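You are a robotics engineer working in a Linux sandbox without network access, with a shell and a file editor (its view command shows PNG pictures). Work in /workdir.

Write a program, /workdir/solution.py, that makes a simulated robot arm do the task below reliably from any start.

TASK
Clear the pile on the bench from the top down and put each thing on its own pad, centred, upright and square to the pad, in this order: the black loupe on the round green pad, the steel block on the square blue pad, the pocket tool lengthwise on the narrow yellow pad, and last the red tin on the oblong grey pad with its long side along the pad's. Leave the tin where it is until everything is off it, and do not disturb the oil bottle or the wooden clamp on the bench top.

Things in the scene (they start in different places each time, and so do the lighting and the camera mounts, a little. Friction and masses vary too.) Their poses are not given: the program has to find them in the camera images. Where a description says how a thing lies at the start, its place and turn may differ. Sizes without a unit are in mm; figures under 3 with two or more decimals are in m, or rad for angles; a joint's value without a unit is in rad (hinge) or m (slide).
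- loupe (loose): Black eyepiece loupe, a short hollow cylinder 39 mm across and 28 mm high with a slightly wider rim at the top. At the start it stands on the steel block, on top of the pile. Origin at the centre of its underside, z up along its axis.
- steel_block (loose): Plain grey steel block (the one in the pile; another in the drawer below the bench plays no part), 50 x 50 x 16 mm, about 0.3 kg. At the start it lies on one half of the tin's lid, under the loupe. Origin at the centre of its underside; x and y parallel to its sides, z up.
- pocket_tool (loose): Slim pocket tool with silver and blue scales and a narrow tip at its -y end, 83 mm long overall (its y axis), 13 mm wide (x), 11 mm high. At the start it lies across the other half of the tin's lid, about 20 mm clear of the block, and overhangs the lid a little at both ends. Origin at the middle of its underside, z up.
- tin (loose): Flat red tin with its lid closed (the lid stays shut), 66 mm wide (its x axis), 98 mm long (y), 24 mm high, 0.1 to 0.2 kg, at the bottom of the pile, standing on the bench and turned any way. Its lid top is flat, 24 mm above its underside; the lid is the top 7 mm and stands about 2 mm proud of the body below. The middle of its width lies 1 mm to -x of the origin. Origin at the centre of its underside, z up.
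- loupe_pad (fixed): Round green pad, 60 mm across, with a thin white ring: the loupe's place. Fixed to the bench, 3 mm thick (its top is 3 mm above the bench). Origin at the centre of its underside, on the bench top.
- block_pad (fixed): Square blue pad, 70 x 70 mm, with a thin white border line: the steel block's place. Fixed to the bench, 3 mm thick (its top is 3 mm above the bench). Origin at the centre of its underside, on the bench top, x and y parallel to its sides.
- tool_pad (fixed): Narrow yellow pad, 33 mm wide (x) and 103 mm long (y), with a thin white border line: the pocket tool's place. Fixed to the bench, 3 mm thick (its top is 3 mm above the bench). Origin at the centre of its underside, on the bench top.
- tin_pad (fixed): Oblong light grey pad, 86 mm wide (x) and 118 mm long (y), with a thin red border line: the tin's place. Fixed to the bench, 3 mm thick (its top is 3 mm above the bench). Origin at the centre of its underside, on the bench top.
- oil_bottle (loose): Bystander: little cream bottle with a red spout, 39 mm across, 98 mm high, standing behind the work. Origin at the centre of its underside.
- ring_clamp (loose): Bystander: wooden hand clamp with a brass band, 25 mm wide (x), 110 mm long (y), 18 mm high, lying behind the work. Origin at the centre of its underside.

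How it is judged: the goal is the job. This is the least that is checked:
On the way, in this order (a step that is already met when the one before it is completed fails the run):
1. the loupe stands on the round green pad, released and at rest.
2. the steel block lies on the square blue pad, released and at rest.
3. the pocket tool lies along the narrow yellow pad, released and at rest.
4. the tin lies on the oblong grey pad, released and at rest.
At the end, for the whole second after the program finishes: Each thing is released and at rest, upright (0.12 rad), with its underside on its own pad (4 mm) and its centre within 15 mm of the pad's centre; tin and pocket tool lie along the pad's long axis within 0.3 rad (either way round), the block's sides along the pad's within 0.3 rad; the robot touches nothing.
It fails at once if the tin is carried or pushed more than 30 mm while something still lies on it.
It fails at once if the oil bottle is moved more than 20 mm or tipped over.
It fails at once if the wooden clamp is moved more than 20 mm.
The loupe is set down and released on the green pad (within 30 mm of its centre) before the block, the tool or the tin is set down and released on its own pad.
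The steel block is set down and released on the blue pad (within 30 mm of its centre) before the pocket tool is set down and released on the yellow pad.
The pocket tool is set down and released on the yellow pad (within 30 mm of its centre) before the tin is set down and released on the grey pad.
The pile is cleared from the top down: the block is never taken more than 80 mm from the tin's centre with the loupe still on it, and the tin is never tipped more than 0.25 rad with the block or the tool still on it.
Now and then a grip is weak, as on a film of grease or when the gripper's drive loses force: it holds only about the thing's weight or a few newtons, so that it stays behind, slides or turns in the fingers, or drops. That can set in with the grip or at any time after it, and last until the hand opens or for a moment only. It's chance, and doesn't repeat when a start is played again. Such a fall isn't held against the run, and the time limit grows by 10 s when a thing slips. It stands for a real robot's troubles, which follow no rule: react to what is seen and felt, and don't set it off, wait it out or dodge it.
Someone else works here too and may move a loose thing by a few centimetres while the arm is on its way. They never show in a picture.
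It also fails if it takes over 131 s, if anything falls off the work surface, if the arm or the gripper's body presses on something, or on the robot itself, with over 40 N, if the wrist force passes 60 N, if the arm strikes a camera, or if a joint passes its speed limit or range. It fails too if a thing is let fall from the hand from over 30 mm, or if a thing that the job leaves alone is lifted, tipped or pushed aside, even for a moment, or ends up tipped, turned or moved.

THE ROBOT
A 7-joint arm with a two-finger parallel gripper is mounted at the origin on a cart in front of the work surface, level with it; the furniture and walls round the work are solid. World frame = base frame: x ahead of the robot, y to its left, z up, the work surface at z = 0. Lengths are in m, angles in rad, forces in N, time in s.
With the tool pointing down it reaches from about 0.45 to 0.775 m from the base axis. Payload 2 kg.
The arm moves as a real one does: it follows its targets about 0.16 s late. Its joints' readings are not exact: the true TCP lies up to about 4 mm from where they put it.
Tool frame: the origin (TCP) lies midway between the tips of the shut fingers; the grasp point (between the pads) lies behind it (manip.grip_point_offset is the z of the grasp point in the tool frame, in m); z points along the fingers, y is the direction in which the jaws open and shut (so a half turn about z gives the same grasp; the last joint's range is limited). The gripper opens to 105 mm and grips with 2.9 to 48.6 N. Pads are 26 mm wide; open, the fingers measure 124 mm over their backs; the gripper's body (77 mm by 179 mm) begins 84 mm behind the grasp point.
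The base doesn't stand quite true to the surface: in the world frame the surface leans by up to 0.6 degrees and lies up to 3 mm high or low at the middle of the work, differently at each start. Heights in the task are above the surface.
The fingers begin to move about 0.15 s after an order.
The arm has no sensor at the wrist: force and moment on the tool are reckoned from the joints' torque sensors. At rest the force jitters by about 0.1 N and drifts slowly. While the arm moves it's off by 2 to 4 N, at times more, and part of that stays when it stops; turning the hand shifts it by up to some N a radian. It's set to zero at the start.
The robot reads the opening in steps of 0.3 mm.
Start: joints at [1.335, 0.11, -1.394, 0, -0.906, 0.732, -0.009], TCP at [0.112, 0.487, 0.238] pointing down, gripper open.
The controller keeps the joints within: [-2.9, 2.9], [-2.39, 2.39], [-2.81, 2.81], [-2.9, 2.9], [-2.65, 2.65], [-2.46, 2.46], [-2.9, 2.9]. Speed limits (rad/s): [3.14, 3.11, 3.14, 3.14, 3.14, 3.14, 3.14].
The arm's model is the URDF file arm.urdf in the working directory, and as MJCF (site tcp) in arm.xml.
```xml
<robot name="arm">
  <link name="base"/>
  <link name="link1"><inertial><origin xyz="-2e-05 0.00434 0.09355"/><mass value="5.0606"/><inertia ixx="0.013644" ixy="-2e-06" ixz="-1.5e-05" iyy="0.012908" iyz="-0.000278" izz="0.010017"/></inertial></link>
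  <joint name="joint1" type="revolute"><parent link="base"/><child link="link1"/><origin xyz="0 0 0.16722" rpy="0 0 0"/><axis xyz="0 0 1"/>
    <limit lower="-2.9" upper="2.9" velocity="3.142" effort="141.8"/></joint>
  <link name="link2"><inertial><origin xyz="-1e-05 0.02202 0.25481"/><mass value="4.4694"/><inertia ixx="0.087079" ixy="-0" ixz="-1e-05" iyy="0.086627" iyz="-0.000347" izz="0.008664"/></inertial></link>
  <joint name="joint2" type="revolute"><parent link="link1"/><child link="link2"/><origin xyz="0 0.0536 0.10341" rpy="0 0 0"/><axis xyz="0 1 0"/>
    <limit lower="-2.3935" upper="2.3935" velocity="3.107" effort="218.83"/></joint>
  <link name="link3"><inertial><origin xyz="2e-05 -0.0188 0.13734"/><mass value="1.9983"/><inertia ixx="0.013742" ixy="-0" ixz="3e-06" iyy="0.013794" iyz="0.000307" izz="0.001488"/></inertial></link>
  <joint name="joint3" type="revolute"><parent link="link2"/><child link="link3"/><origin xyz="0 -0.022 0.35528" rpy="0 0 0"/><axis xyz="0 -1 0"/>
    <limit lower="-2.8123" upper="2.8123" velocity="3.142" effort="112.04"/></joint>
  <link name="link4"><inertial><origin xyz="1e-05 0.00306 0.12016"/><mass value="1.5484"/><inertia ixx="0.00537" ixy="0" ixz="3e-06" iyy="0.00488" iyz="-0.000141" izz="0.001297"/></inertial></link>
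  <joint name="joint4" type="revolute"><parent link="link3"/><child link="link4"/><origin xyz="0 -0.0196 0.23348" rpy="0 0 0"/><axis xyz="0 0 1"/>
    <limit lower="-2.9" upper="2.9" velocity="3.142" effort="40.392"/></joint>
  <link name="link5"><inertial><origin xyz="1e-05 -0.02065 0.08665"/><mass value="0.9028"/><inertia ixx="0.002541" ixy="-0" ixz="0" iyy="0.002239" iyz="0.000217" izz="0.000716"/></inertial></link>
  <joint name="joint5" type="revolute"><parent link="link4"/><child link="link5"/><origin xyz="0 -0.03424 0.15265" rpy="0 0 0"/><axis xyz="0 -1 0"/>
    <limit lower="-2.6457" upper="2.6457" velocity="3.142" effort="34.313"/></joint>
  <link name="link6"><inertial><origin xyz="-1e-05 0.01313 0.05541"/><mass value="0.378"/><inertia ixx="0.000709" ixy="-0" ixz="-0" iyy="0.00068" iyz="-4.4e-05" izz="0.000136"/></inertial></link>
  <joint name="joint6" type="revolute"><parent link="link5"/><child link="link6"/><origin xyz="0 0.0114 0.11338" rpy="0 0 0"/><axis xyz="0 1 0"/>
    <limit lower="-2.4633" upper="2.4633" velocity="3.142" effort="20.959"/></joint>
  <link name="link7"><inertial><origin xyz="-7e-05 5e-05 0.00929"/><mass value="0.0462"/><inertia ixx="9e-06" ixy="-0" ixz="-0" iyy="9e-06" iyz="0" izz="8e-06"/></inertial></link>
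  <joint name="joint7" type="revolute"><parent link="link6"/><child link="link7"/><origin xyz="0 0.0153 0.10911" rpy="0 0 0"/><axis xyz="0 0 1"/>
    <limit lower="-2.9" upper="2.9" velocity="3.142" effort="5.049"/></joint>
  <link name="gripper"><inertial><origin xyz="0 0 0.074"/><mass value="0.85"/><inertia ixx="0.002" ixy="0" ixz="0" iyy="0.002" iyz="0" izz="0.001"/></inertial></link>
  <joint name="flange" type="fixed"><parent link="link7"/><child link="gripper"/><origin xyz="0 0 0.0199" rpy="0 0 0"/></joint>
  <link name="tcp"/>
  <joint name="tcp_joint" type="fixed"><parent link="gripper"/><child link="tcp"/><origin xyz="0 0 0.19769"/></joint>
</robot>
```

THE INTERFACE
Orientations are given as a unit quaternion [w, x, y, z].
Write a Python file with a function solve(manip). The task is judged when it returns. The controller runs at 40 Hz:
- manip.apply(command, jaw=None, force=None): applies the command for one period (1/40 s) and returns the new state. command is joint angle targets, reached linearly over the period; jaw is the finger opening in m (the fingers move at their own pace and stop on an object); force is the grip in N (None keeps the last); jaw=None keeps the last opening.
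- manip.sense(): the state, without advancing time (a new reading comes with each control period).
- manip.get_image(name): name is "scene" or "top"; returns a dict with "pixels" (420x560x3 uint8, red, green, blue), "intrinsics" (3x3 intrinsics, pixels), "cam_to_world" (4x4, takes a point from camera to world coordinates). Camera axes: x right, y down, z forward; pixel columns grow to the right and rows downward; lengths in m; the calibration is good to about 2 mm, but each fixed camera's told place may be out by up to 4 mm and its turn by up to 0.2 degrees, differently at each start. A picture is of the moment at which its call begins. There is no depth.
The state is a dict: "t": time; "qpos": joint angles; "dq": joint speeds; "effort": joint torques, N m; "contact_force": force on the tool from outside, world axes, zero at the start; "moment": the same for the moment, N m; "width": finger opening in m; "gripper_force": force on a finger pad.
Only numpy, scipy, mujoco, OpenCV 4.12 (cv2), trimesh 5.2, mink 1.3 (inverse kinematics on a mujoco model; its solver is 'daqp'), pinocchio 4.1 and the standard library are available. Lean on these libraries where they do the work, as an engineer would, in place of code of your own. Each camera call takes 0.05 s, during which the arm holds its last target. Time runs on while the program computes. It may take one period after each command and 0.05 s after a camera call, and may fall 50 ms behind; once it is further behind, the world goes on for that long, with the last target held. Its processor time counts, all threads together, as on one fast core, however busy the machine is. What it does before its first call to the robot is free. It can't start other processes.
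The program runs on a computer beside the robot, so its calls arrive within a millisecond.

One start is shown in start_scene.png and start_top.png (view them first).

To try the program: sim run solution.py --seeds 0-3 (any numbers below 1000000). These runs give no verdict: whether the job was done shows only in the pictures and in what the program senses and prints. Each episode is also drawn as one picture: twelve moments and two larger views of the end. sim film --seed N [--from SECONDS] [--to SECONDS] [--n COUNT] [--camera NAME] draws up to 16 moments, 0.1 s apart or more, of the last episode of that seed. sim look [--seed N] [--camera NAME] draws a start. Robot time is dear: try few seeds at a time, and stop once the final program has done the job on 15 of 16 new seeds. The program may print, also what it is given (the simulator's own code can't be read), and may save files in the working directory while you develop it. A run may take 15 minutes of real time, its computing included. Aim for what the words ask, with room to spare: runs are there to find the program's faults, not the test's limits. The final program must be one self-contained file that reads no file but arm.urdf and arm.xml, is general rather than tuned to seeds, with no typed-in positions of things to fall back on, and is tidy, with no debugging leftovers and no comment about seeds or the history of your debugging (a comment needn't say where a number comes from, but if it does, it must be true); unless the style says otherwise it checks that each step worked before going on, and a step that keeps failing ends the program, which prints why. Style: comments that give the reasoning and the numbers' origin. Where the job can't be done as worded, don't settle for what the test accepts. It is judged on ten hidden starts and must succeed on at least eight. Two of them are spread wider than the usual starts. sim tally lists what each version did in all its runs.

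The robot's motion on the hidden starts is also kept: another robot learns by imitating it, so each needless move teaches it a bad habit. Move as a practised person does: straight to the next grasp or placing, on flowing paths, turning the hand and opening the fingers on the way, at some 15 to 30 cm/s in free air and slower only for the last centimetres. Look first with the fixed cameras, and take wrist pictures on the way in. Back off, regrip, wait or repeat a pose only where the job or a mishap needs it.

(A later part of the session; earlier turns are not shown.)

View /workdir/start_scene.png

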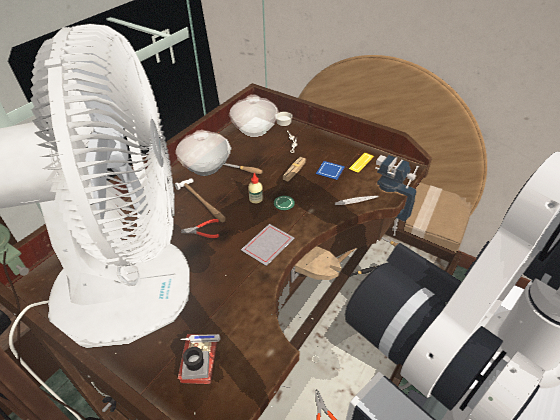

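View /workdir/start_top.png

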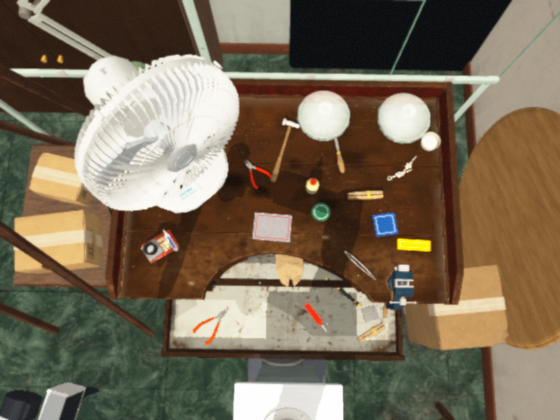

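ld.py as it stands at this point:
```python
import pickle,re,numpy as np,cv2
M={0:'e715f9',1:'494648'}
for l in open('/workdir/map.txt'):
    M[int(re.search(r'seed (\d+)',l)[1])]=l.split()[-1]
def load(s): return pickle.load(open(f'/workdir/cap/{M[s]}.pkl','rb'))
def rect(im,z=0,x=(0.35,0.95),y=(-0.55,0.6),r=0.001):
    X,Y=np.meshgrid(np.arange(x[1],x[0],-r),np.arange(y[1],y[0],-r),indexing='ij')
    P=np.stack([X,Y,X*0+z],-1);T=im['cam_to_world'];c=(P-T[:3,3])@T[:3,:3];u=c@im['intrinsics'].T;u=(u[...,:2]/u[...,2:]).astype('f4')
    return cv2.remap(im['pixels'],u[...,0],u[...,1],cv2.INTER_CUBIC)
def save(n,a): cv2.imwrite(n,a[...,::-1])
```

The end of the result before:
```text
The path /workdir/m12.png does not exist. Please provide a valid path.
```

```bash
cd /workdir; sed -i 's/split()\[-1\]/split()[-2]/' ld.py
python -c "
from ld import *
for k in (0,12):
  t=[rect(load(s)['top'][0],r=0.0018) for s in range(k,k+12)]
  save(f'm{k}.png',np.vstack([np.hstack(t[i:i+3]) for i in range(0,12,3)]))
"
```

View /workdir/m0.png

View /workdir/m12.png

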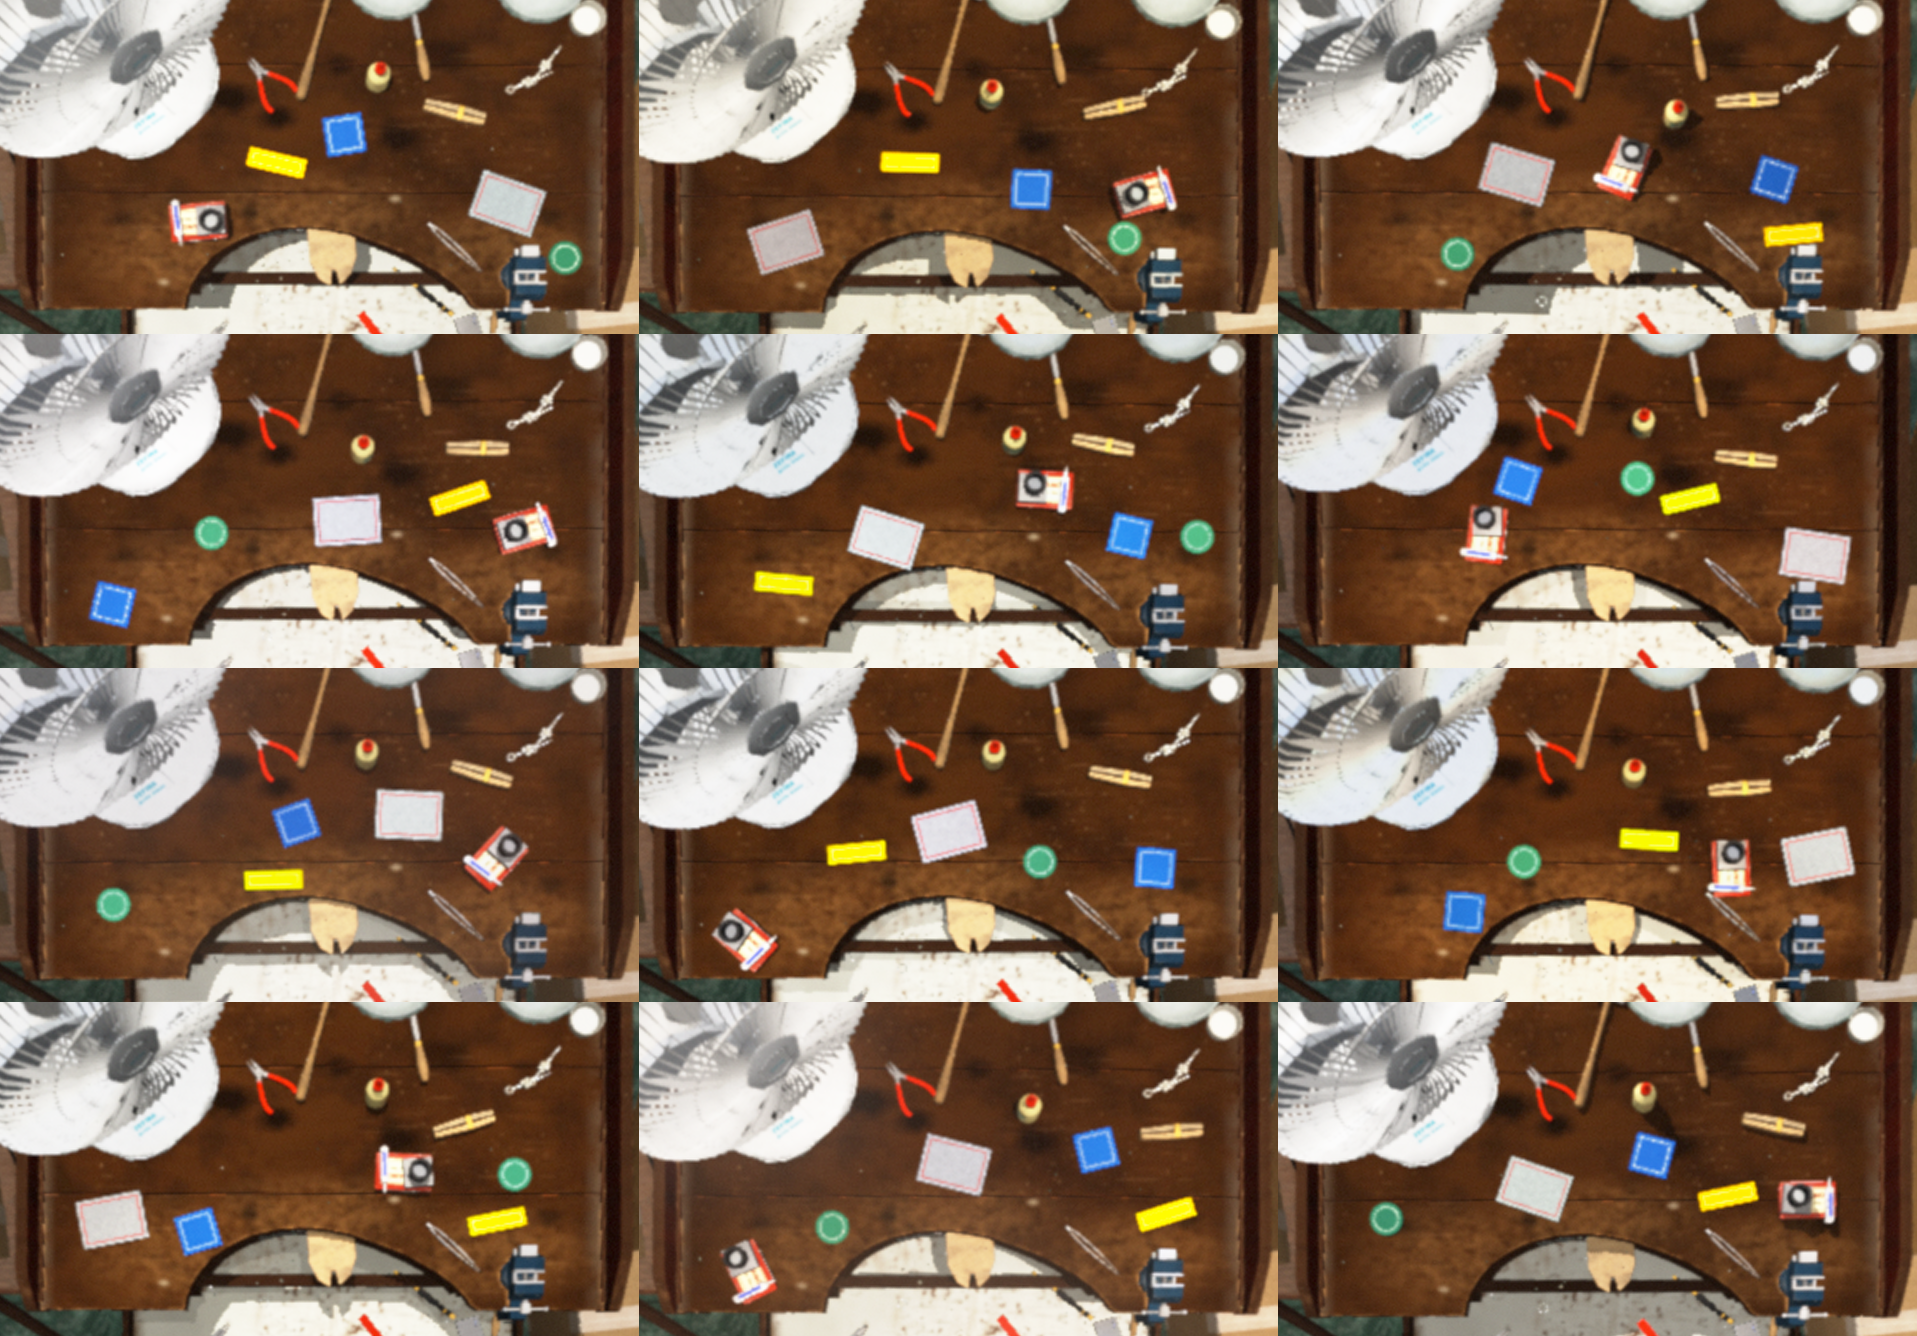

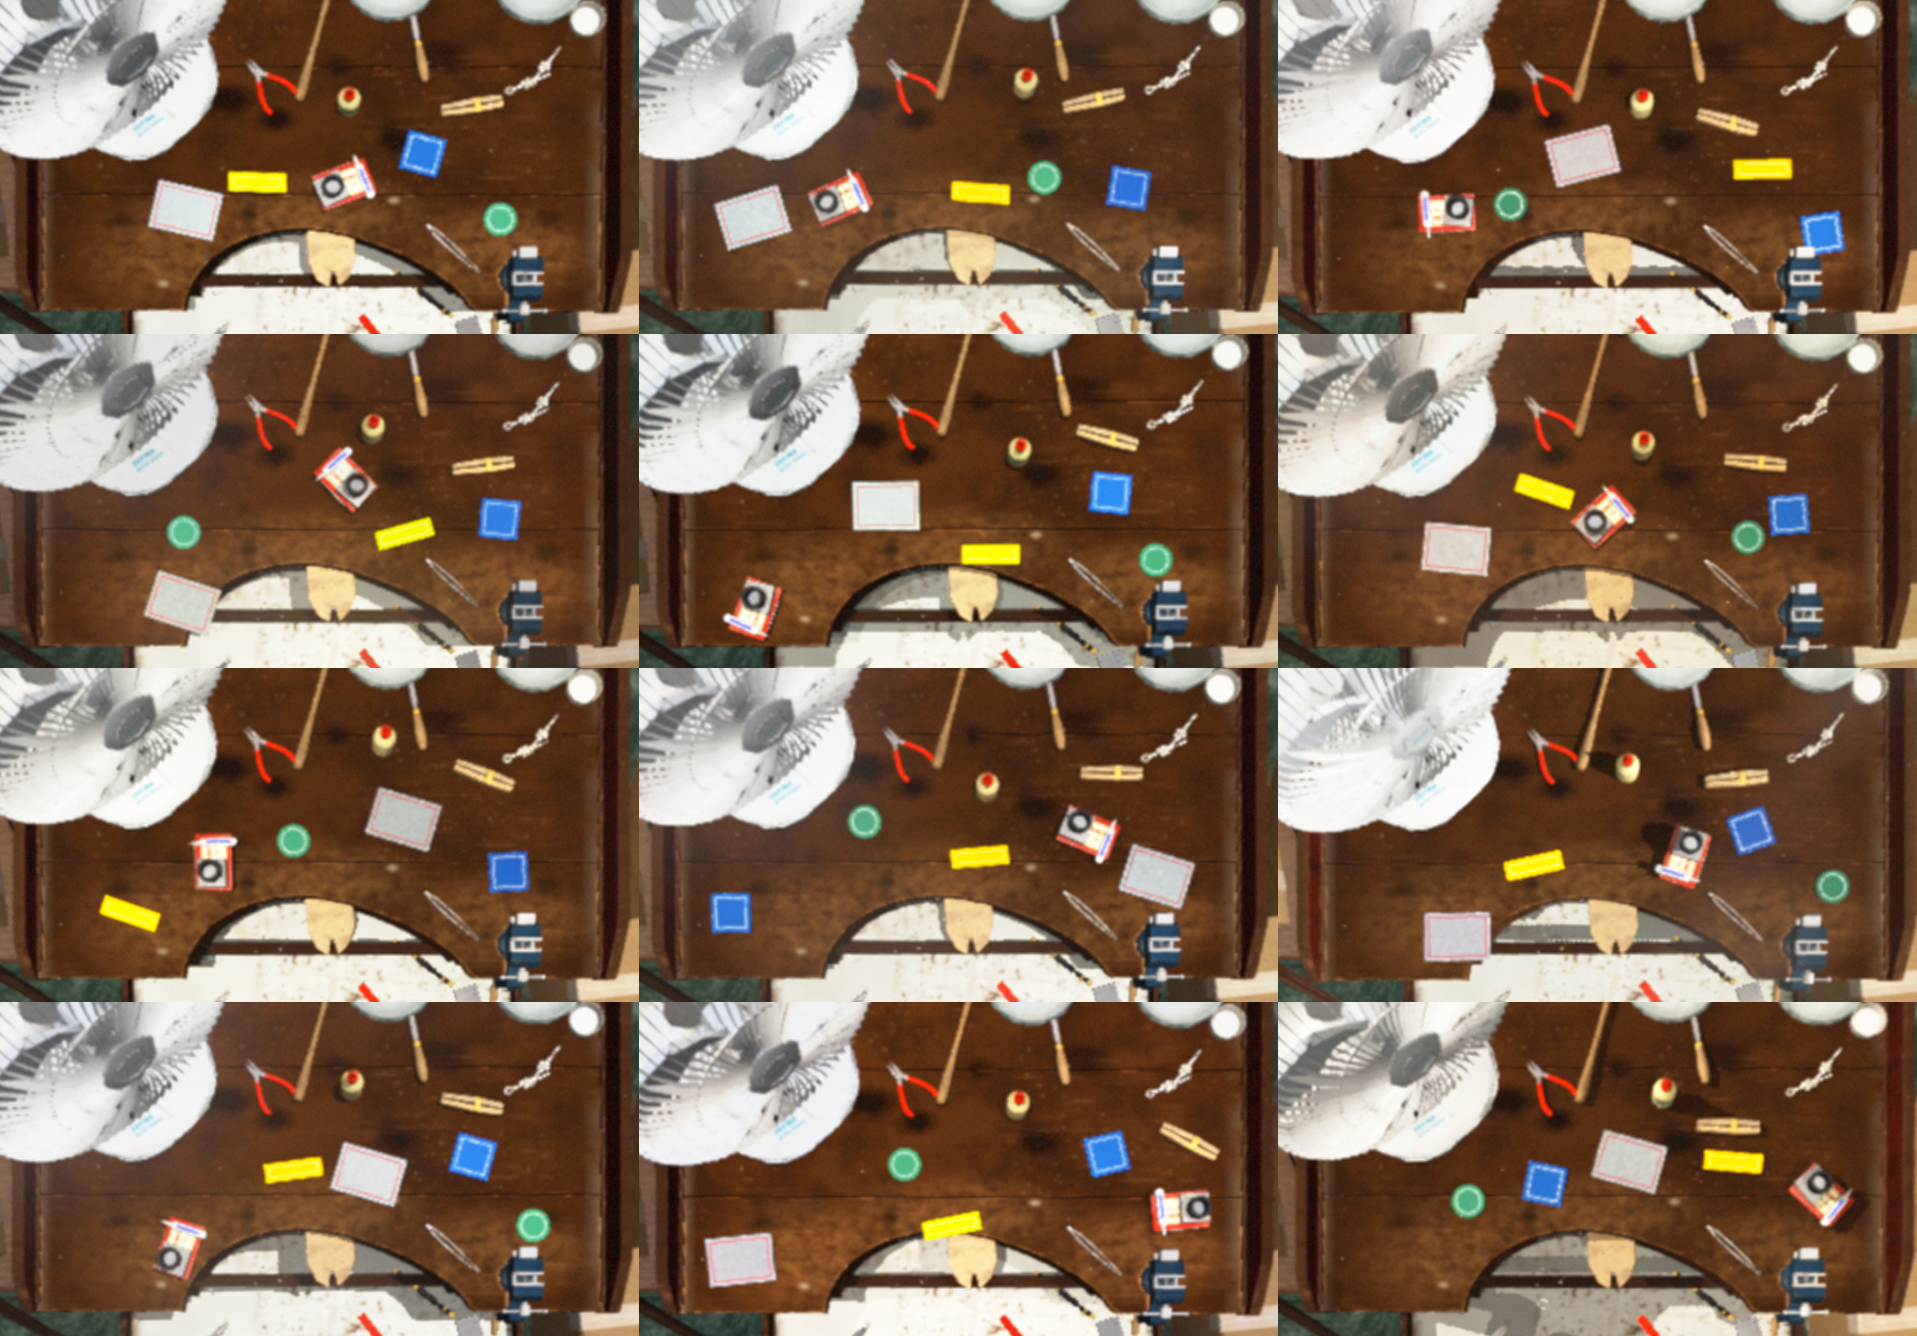

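```bash
cd /workdir; cat > z.py <<'E'
from ld import *
px={0:(200,220),1:(1143-639,193),2:(1624-1278,167),3:(524,528-334),4:(1044-639,488-334),5:(1486-1278,533-334),6:(496,858-668),7:(744-639,939-668),8:(1730-1278,867-668),9:(404,1170-1002),10:(748-639,1270-1002),23:(1820-1278,1193-1002)}
rows=[]
for s,(u,v) in px.items():
    x=0.95-v*0.0018;y=0.6-u*0.0018
    d=load(s);o=[]
    for c in('top','scene'):
        im=d[c][0];T=im['cam_to_world'];p=im['intrinsics']@((np.array([x,y,0.02])-T[:3,3])@T[:3,:3]);p=(p[:2]/p[2]).astype(int)
        r=26 if c=='top' else 39
        a=cv2.copyMakeBorder(im['pixels'],50,50,50,50,0)[p[1]+50-r:p[1]+50+r,p[0]+50-r:p[0]+50+r]
        o.append(cv2.resize(a,(312,312),interpolation=cv2.INTER_NEAREST))
    rows.append(np.hstack(o))
save('z.png',np.vstack([np.hstack(rows[i:i+3]) for i in range(0,12,3)]))
d=load(0)
save('z2.png',np.vstack([cv2.resize(d[c][0]['pixels'],None,fx=2.5,fy=2.5,interpolation=cv2.INTER_CUBIC) for c in('top','scene')]))
for c in('top','scene'): print(np.std(d[c][0]['pixels'].astype(float)-d[c][1]['pixels'])/1.414)
for s in range(24): print(s,[np.round(load(s)[c][0]['cam_to_world'][:3,3],3) for c in('top','scene')])
E
python z.py
```

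View /workdir/z.png

View /workdir/z2.png

```text
1.4998403791328474
2.0768798306868597
0 [array([0.396, 0.022, 1.351]), array([0.15 , 0.63 , 0.845])]
1 [array([0.409, 0.019, 1.347]), array([0.172, 0.653, 0.847])]
2 [array([0.38 , 0.002, 1.371]), array([0.144, 0.627, 0.852])]
3 [array([0.384, 0.007, 1.362]), array([0.146, 0.642, 0.848])]
4 [array([0.408, 0.019, 1.347]), array([0.166, 0.657, 0.868])]
5 [array([0.374, 0.006, 1.371]), array([0.156, 0.654, 0.846])]
6 [array([ 0.392, -0.004,  1.376]), array([0.173, 0.659, 0.871])]
7 [array([0.393, 0.017, 1.342]), array([0.132, 0.633, 0.841])]
8 [array([0.377, 0.026, 1.363]), array([0.137, 0.654, 0.861])]
9 [array([0.379, 0.016, 1.369]), array([0.153, 0.669, 0.84 ])]
10 [array([0.395, 0.01 , 1.378]), array([0.142, 0.651, 0.845])]
11 [array([0.37 , 0.02 , 1.339]), array([0.134, 0.661, 0.854])]
12 [array([0.37 , 0.016, 1.374]), array([0.161, 0.652, 0.851])]
13 [array([ 4.050e-01, -1.000e-03,  1.352e+00]), array([0.16 , 0.649, 0.847])]
14 [array([0.367, 0.016, 1.341]), array([0.152, 0.652, 0.834])]
15 [array([ 0.373, -0.008,  1.338]), array([0.13 , 0.641, 0.839])]
16 [array([0.374, 0.018, 1.376]), array([0.147, 0.632, 0.86 ])]
17 [array([0.392, 0.014, 1.341]), array([0.155, 0.633, 0.849])]
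18 [array([0.356, 0.003, 1.369]), array([0.149, 0.645, 0.86 ])]
19 [array([0.37, 0.  , 1.37]), array([0.15 , 0.624, 0.857])]
20 [array([0.395, 0.033, 1.366]), array([0.135, 0.647, 0.832])]
21 [array([0.408, 0.013, 1.381]), array([0.155, 0.65 , 0.877])]
22 [array([0.406, 0.015, 1.377]), array([0.135, 0.66 , 0.848])]
23 [array([0.376, 0.027, 1.374]), array([0.144, 0.633, 0.844])]
```

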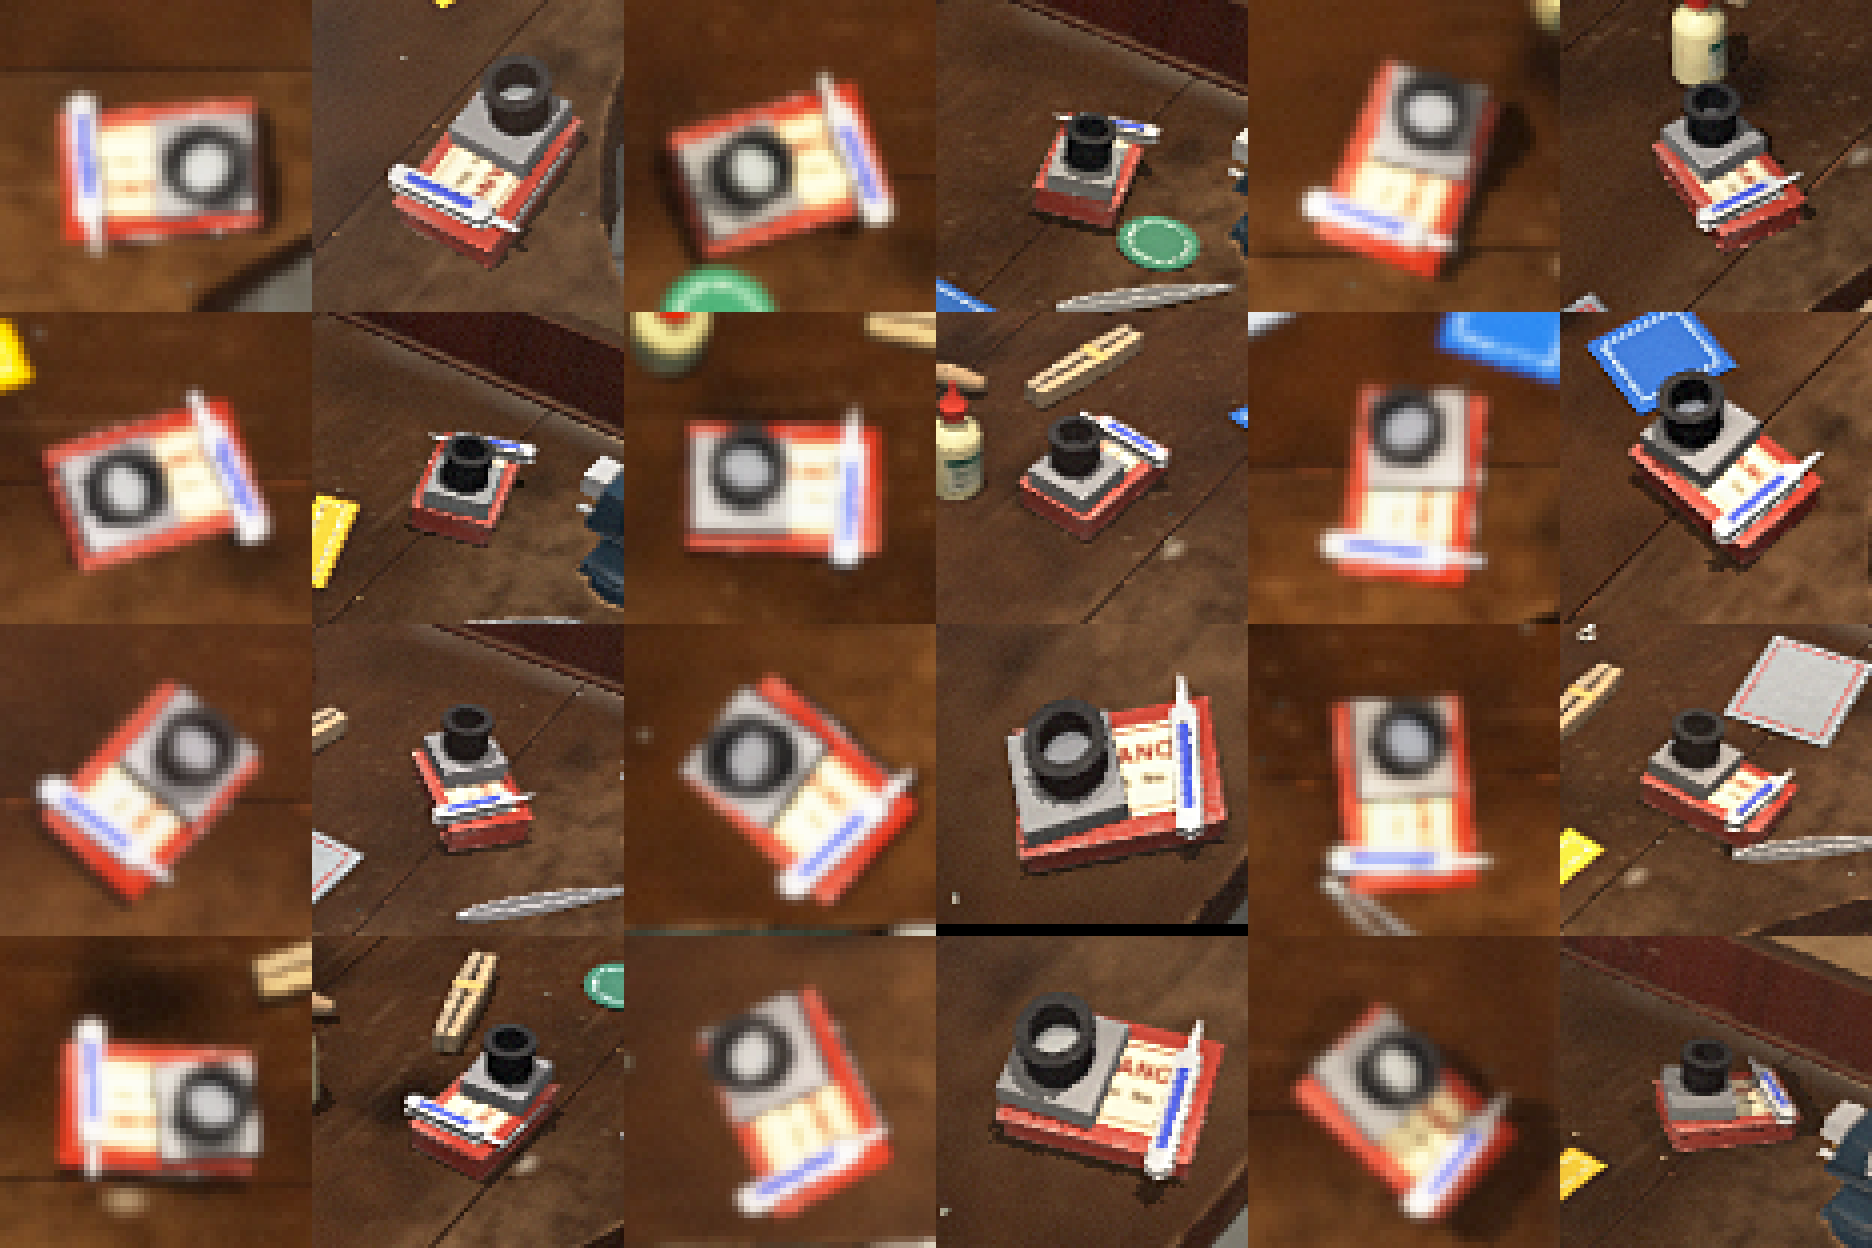

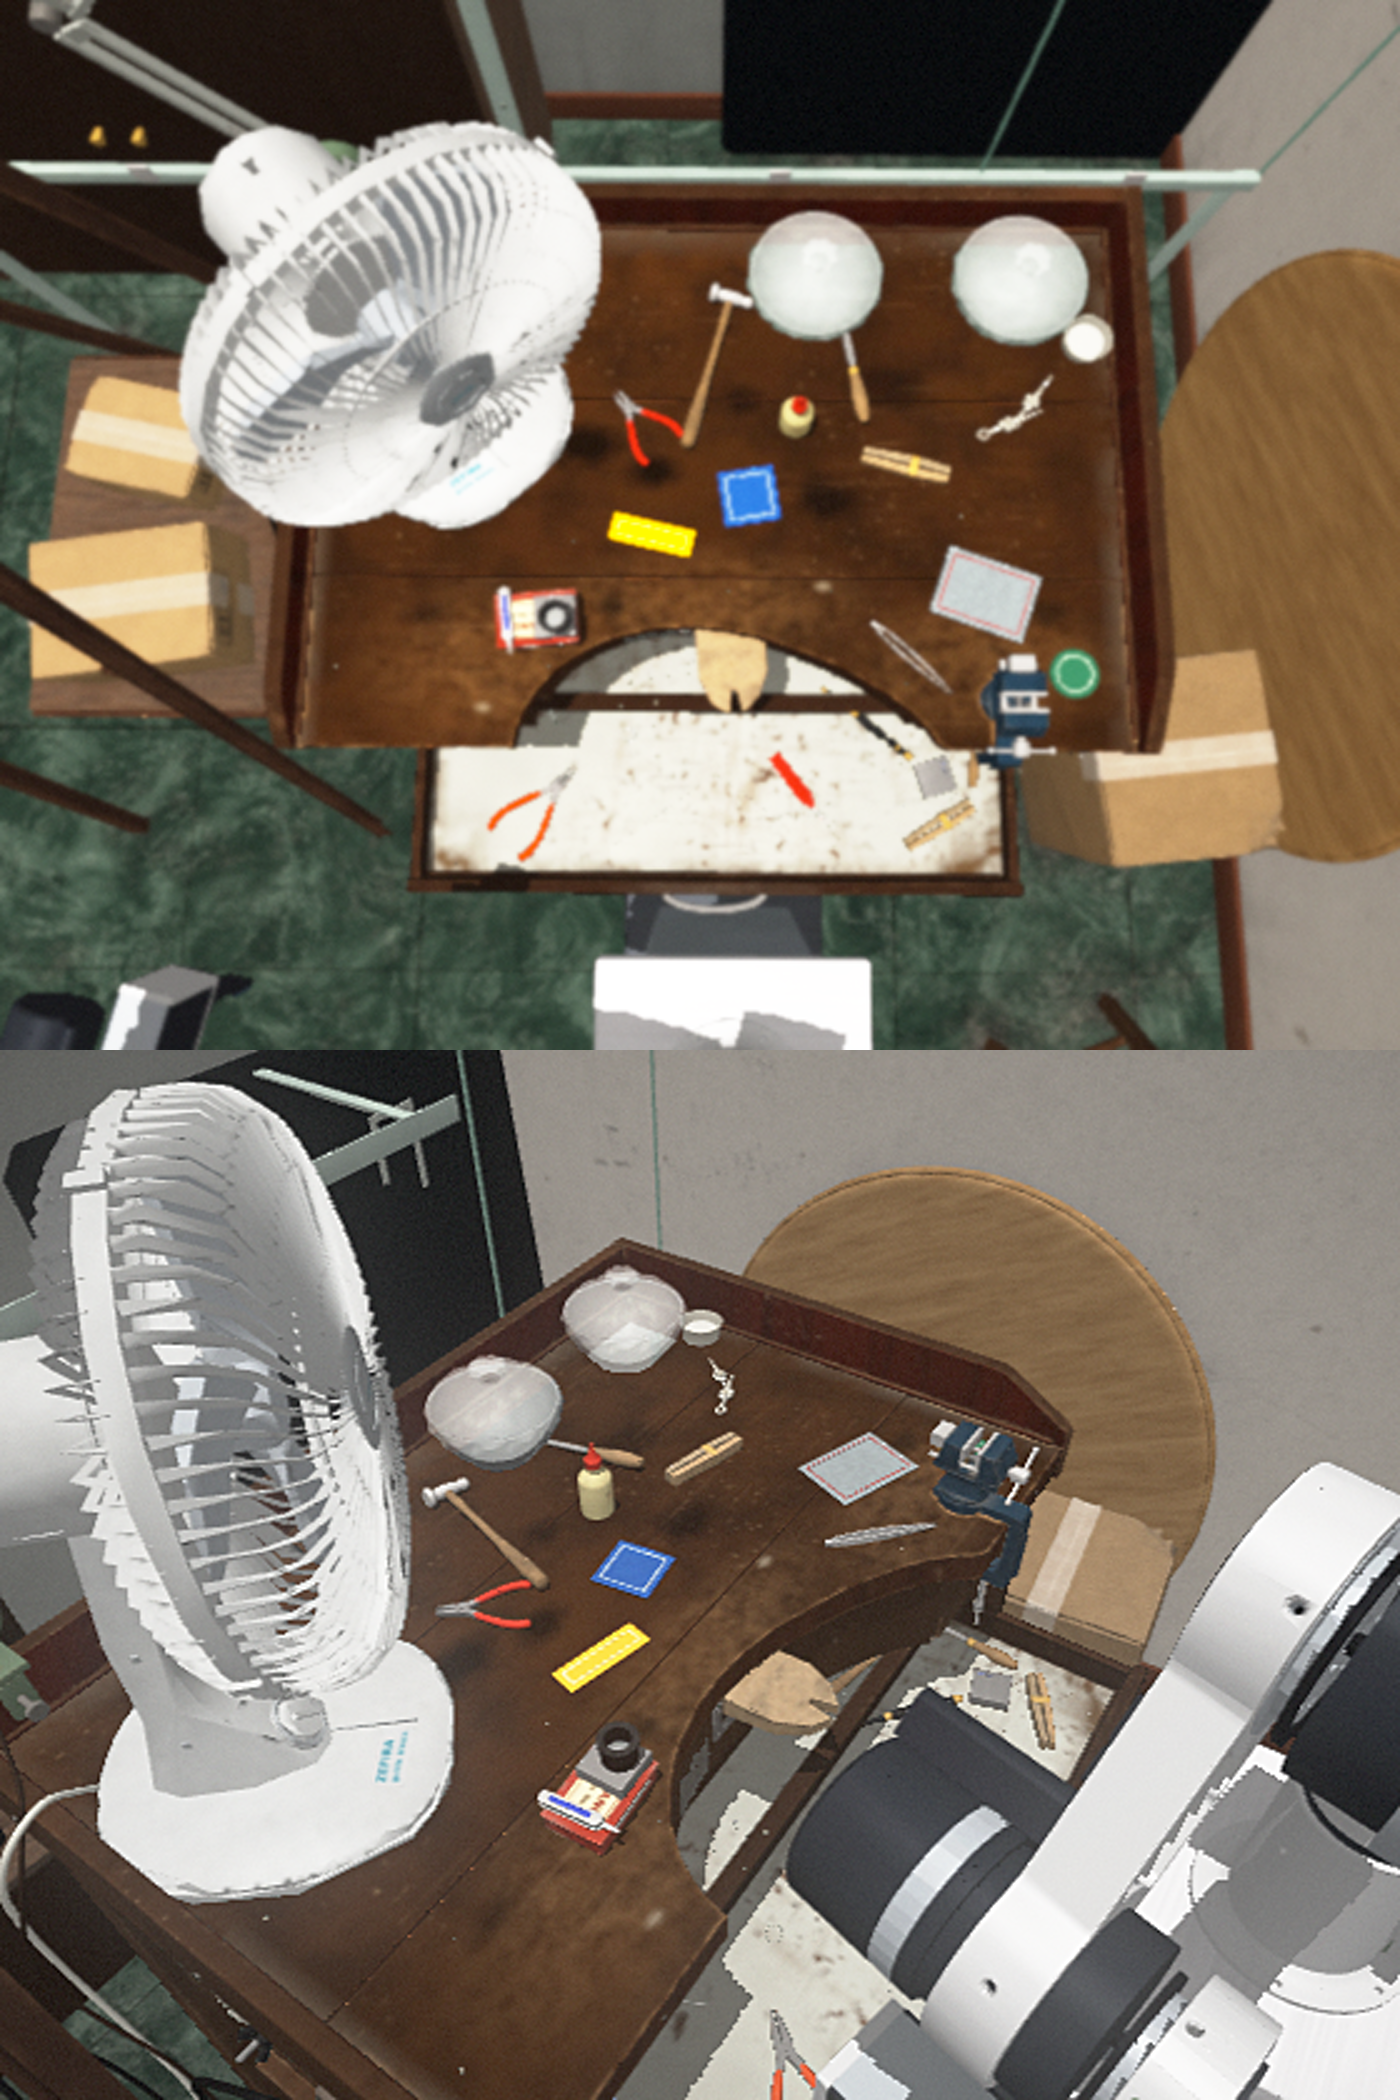

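```bash
cd /workdir; cat > v.py <<'E'
from ld import *
D=[load(s) for s in range(24)]
rows=[]
for c in('top','scene'):
    o=[]
    for z in (0.0,0.05,0.065,0.08):
        a=np.median([rect(d[c][0],z,(0.34,0.58),(-0.44,-0.22),0.0005) for d in D],0).astype('u1')
        for k in range(0,480,40):
            cv2.line(a,(0,k),(6,k),(255,255,0));cv2.putText(a,'%.2f'%(0.58-k*.0005),(8,k+4),0,0.35,(255,255,0))
            cv2.line(a,(k,0),(k,6),(0,255,255));cv2.putText(a,'%.2f'%(-0.22-k*.0005),(k-14,16),0,0.3,(0,255,255))
        o.append(a)
    rows.append(np.hstack(o))
save('v.png',np.vstack(rows))
E
python v.py
```

View /workdir/v.png

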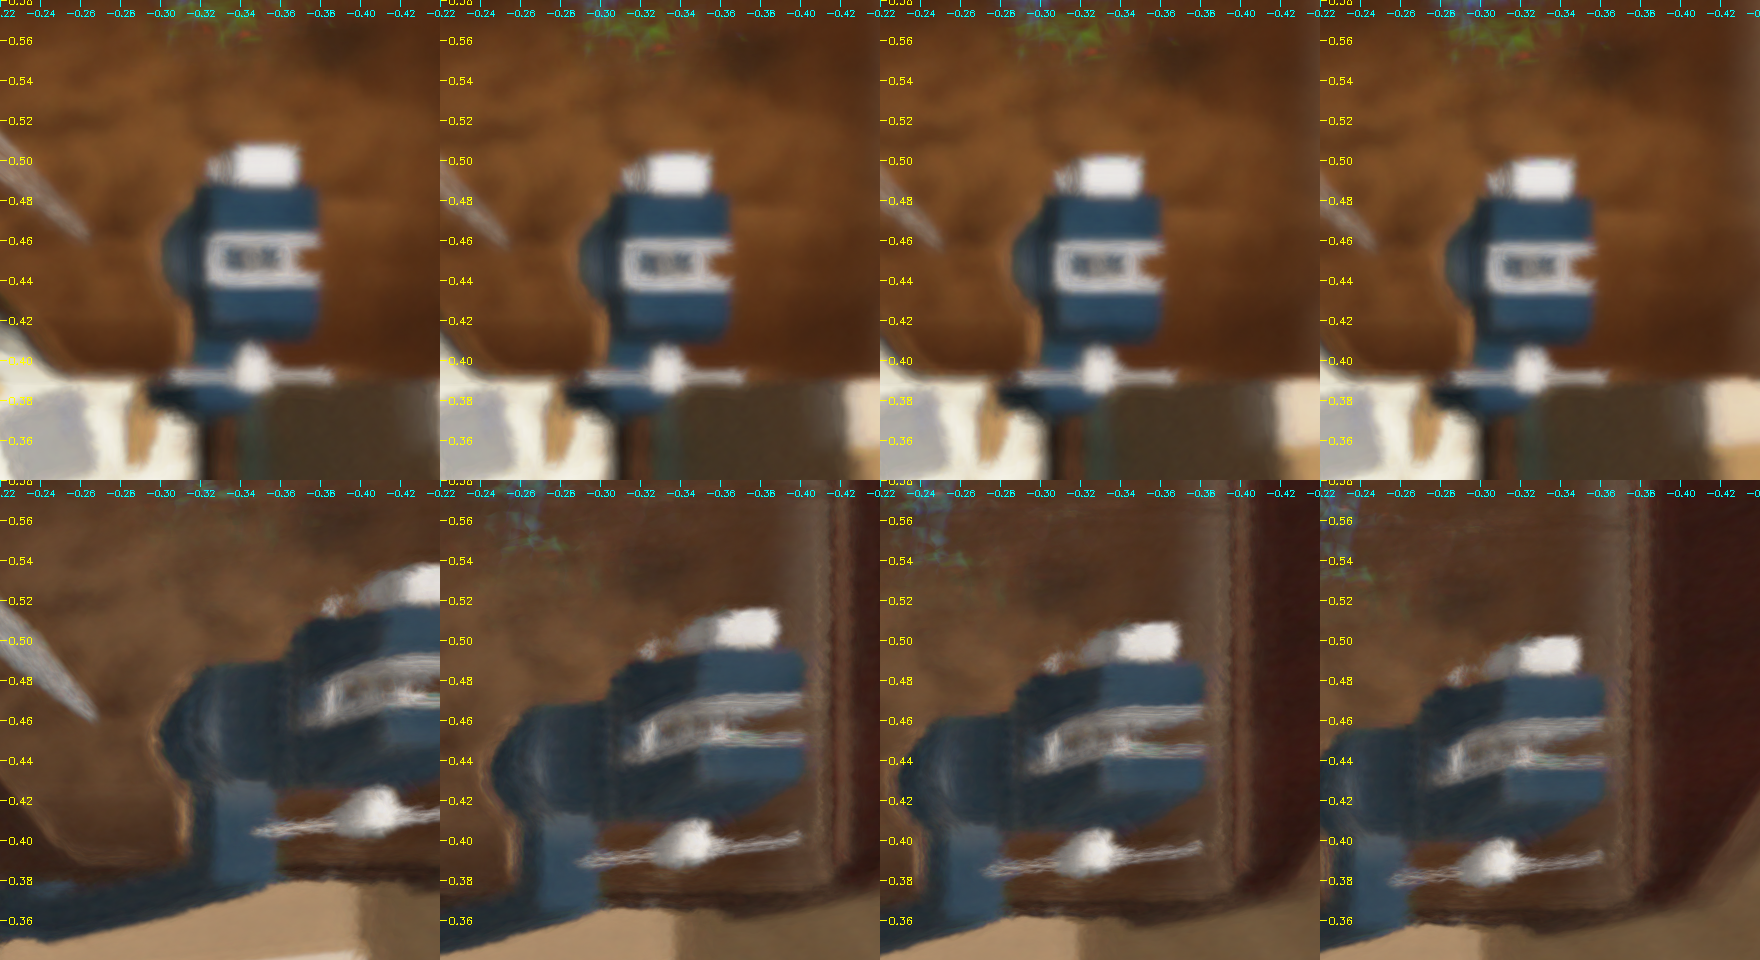

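```bash
cd /workdir; cat > f.py <<'E'
from ld import *
d=load(0)
def tri(a,b):
    A=np.zeros((3,3));B=np.zeros(3)
    for c,u in(('top',a),('scene',b)):
        im=d[c][0];T=im['cam_to_world'];r=T[:3,:3]@np.linalg.solve(im['intrinsics'],[u[0]/2.5,u[1]/2.5,1]);r/=np.linalg.norm(r)
        P=np.eye(3)-np.outer(r,r);A+=P;B+=P@T[:3,3]
    return np.linalg.solve(A,B)
print('hub',tri((457,388),(365,337)))
print('logo',tri((467,478),(390,708)))
print('wall corner',tri((1143,187),(622,190)))
print('wall',tri((1175,660),(1010,315)),tri((1160,750),(1070,378)))
print('bottle',tri((800,403),(592,395)))
# carve
g=np.mgrid[0.4:1.05:0.005,0:0.65:0.005,0:0.65:0.005].reshape(3,-1).T
ok=np.ones(len(g),bool)
poly={'top':[(180,380),(200,310),(235,260),(200,190),(235,135),(290,125),(350,160),(400,130),(480,122),(550,145),(595,210),(600,280),(565,365),(573,420),(540,480),(490,520),(440,530),(390,512),(330,528),(270,520),(210,470)],
'scene':[(30,150),(80,60),(140,32),(230,45),(300,110),(370,270),(405,400),(410,520),(400,590),(450,630),(450,720),(410,790),(300,840),(180,852),(100,780),(100,700),(110,630),(70,500),(0,480),(0,290)]}
for c in poly:
    m=np.zeros((1050,1400),'u1');cv2.fillPoly(m,[np.array(poly[c])],1)
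    im=d[c][0];T=im['cam_to_world'];u=((g-T[:3,3])@T[:3,:3])@im['intrinsics'].T;u=(u[:,:2]/u[:,2:]*2.5).astype(int)
    ok&=m[u[:,1].clip(0,1049),u[:,0].clip(0,1399)]>0
G=g[ok]
print('      ',np.round(np.arange(0.1,0.56,0.04),2))
for z in np.arange(0.0,0.6,0.04):
    print('%.2f'%z,['%.3f'%min(G[(abs(G[:,2]-z)<.003)&(abs(G[:,1]-y)<.003),0],default=9) for y in np.arange(0.1,0.56,0.04)])
a=np.median([rect(load(s)['top'][0],0,(0.3,0.95),(-0.56,0.6),0.0007) for s in range(24)],0).astype('u1')
for x in np.arange(0.35,0.95,0.05):
    k=int((0.95-x)/.0007);cv2.line(a,(0,k),(1700,k),(90,90,0));cv2.putText(a,'%.2f'%x,(8,k),0,0.45,(255,255,0))
for y in np.arange(-0.55,0.6,0.05):
    k=int((0.6-y)/.0007);cv2.line(a,(k,0),(k,1700),(0,90,90));cv2.putText(a,'%.2f'%y,(k,920),0,0.45,(0,255,255))
save('v.png',a)
E
python f.py
```

View /workdir/v.png

```text
hub [0.70772809 0.25147335 0.40499994]
logo [0.71735427 0.32632571 0.03641127]
wall corner [ 1.0952918  -0.52329676  0.05646568]
wall [ 0.48849412 -0.51927654  0.0613716 ] [ 0.39008782 -0.51461163  0.00599054]
bottle [ 0.79676587 -0.0798182   0.09302386]
       [0.1  0.14 0.18 0.22 0.26 0.3  0.34 0.38 0.42 0.46 0.5  0.54]
0.00 ['9.000', '9.000', '0.980', '0.770', '0.715', '0.680', '0.670', '0.670', '0.690', '0.715', '0.760', '9.000']
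0.04 ['9.000', '9.000', '0.950', '0.805', '0.700', '0.665', '0.660', '0.665', '0.675', '0.680', '0.725', '9.000']
0.08 ['9.000', '9.000', '0.920', '0.790', '0.690', '0.655', '0.650', '0.660', '0.665', '0.655', '0.690', '9.000']
0.12 ['9.000', '9.000', '0.890', '0.775', '0.745', '0.645', '0.640', '0.655', '0.655', '0.640', '0.655', '9.000']
0.16 ['9.000', '9.000', '0.855', '0.760', '0.730', '0.635', '0.635', '0.650', '0.640', '0.635', '0.640', '9.000']
0.20 ['9.000', '9.000', '0.825', '0.750', '0.710', '0.680', '0.630', '0.640', '0.630', '0.630', '0.635', '0.665']
0.24 ['9.000', '9.000', '0.780', '0.740', '0.695', '0.665', '0.630', '0.630', '0.615', '0.625', '0.640', '0.670']
0.28 ['9.000', '9.000', '0.775', '0.730', '0.685', '0.645', '0.625', '0.615', '0.610', '0.615', '0.645', '9.000']
0.32 ['9.000', '0.845', '0.775', '0.720', '0.675', '0.635', '0.615', '0.605', '0.605', '0.620', '0.650', '9.000']
0.36 ['9.000', '0.830', '0.775', '0.720', '0.665', '0.625', '0.605', '0.595', '0.600', '0.625', '0.905', '9.000']
0.40 ['9.000', '0.840', '0.775', '0.720', '0.665', '0.615', '0.590', '0.590', '0.595', '0.625', '0.895', '9.000']
0.44 ['9.000', '0.850', '0.785', '0.720', '0.665', '0.610', '0.580', '0.580', '0.600', '0.640', '9.000', '9.000']
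0.48 ['9.000', '0.860', '0.795', '0.730', '0.665', '0.610', '0.570', '0.575', '0.605', '0.680', '9.000', '9.000']
0.52 ['9.000', '9.000', '0.810', '0.740', '0.675', '0.610', '0.565', '0.580', '0.615', '9.000', '9.000', '9.000']
0.56 ['9.000', '9.000', '9.000', '0.770', '0.685', '0.620', '0.560', '0.585', '0.655', '9.000', '9.000', '9.000']
```

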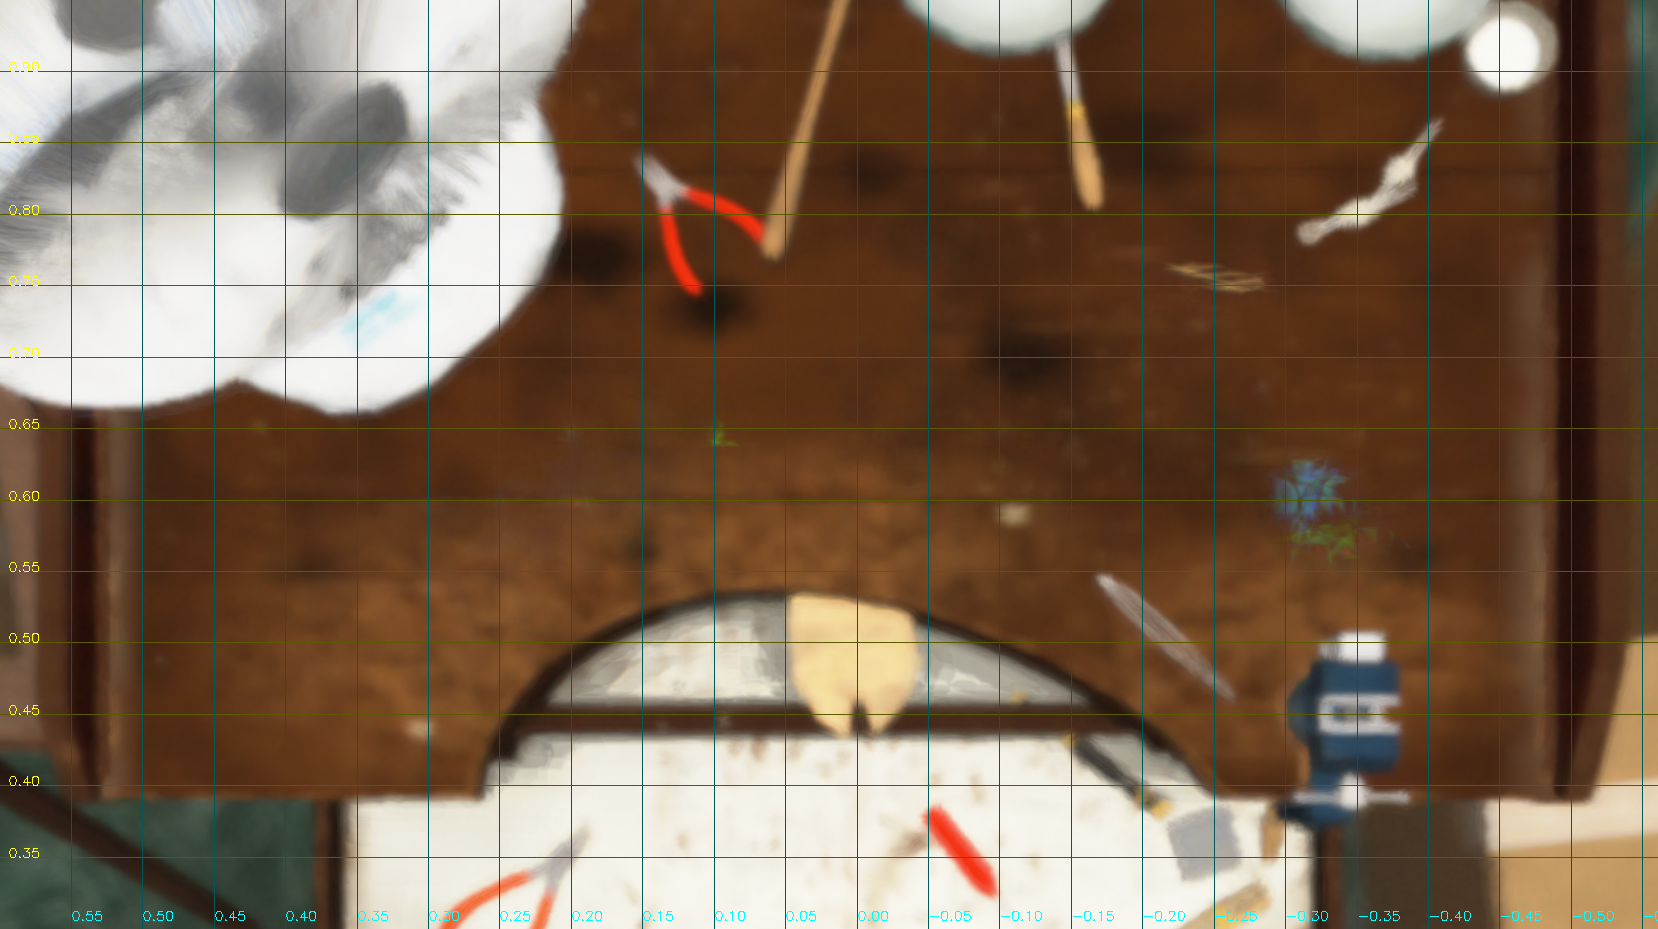

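```bash
cd /workdir; cat > exp1.py <<'E'
import numpy as np, mujoco, mink, pickle, time
def solve(manip):
    m=mujoco.MjModel.from_xml_path('arm.xml');cfg=mink.Configuration(m)
    ft=mink.FrameTask('tcp','site',1.0,0.5,lm_damping=1e-6);pt=mink.PostureTask(m,np.array([0,1,1,5,1,1,0])*1e-3)
    s=manip.sense();cfg.update(s['qpos']);pt.set_target(s['qpos'])
    T=cfg.get_transform_frame_to_world('tcp','site');R=T.rotation().as_matrix();print(R)
    P=np.r_[T.translation(),np.arctan2(R[1,1],R[0,1])];print(P)
    log=[];ims=[];tt=[]
    def step(p,jaw=None,f=None):
        t0=time.process_time()
        c,s_=np.cos(p[3]),np.sin(p[3]);y=np.array([c,s_,0]);z=np.array([0,0,-1.])
        ft.set_target(mink.SE3.from_rotation_and_translation(mink.SO3.from_matrix(np.c_[np.cross(y,z),y,z]),p[:3]))
        for _ in range(2): cfg.integrate_inplace(mink.solve_ik(cfg,[ft,pt],1,'daqp',1e-9),1)
        tt.append(time.process_time()-t0)
        s=manip.apply(cfg.q,jaw,f);log.append((p.copy(),cfg.q,s));return s
    def go(g,T,cam=0,**k):
        nonlocal P
        g=np.array(g,float);n=int(T*40)
        for i in range(1,n+1):
            u=i/n;u=u*u*(3-2*u);step(P+(g-P)*u,**k)
            if cam and i%cam==0: manip.get_image('top')
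        P=g
    def snap(): ims.append((log[-1][2],{c:manip.get_image(c) for c in('top','scene')}))
    y0=P[3]
    go([0.45,0.36,0.15,y0-0.6],2);go(P,.4);snap()
    go([0.45,0.36,0.03,y0-0.6],1,jaw=0.03);go(P,.5);snap()
    for v in(0.02,):
        f0=log[-1][2]['contact_force'][2]
        while P[2]>-0.015:
            P[2]-=v/40;s=step(P)
            if s['contact_force'][2]-f0>7:break
        go(P,0.5);go(P+[0,0,0.02,0],0.5,jaw=0,f=20);go(P,.5)
    go([0.5,0.3,0.15,y0-0.6],1,jaw=0.1)
    go([0.62,0.0,0.15,y0-1.3],1.6,cam=12);go(P,.3);snap()
    go([0.56,-0.33,0.14,y0-2.5],1.8,jaw=0);go(P,.3);snap()
    go([0.465,-0.33,0.11,y0-2.5],.8);go(P,.3)
    f0=log[-1][2]['contact_force'][2]
    while P[2]>0.06:
        P[2]-=0.015/40;s=step(P)
        if s['contact_force'][2]-f0>6:break
    print('vice',P);go(P+[0,0,.03,0],.5);snap()
    print(np.mean(tt),max(tt))
    pickle.dump((log,ims),open('e1.pkl','wb'))
E
sim run exp1.py --seeds 0; python -c "import matplotlib"; ls pics
```

```text
seed 0: ran (16.95 s)
  peaks (forces smoothed over 0.04 s; joint_speed as a share of its limit): {'wrist_N': 26.34, 'joint_speed': 0.18}
  printed:
    [[-2.24860107e-01 -9.74390972e-01 -4.07762769e-04]
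     [-9.74390015e-01  2.24860459e-01 -1.36872903e-03]
     [ 1.42536694e-03  8.95474145e-05 -9.99998980e-01]]
    [0.1123247  0.48693804 0.23787077 2.91479283]
    vice [ 0.465      -0.33        0.0875      0.41479283]
    0.00024632611744966496 0.004002370000000033
seed 0 drawn, picture: /workdir/pics/film_25_0.png
1 run
film_25_0.png
look_1.png
Traceback (most recent call last):
  File "<string>", line 1, in <module>
    import matplotlib
ModuleNotFoundError: No module named 'matplotlib'
```

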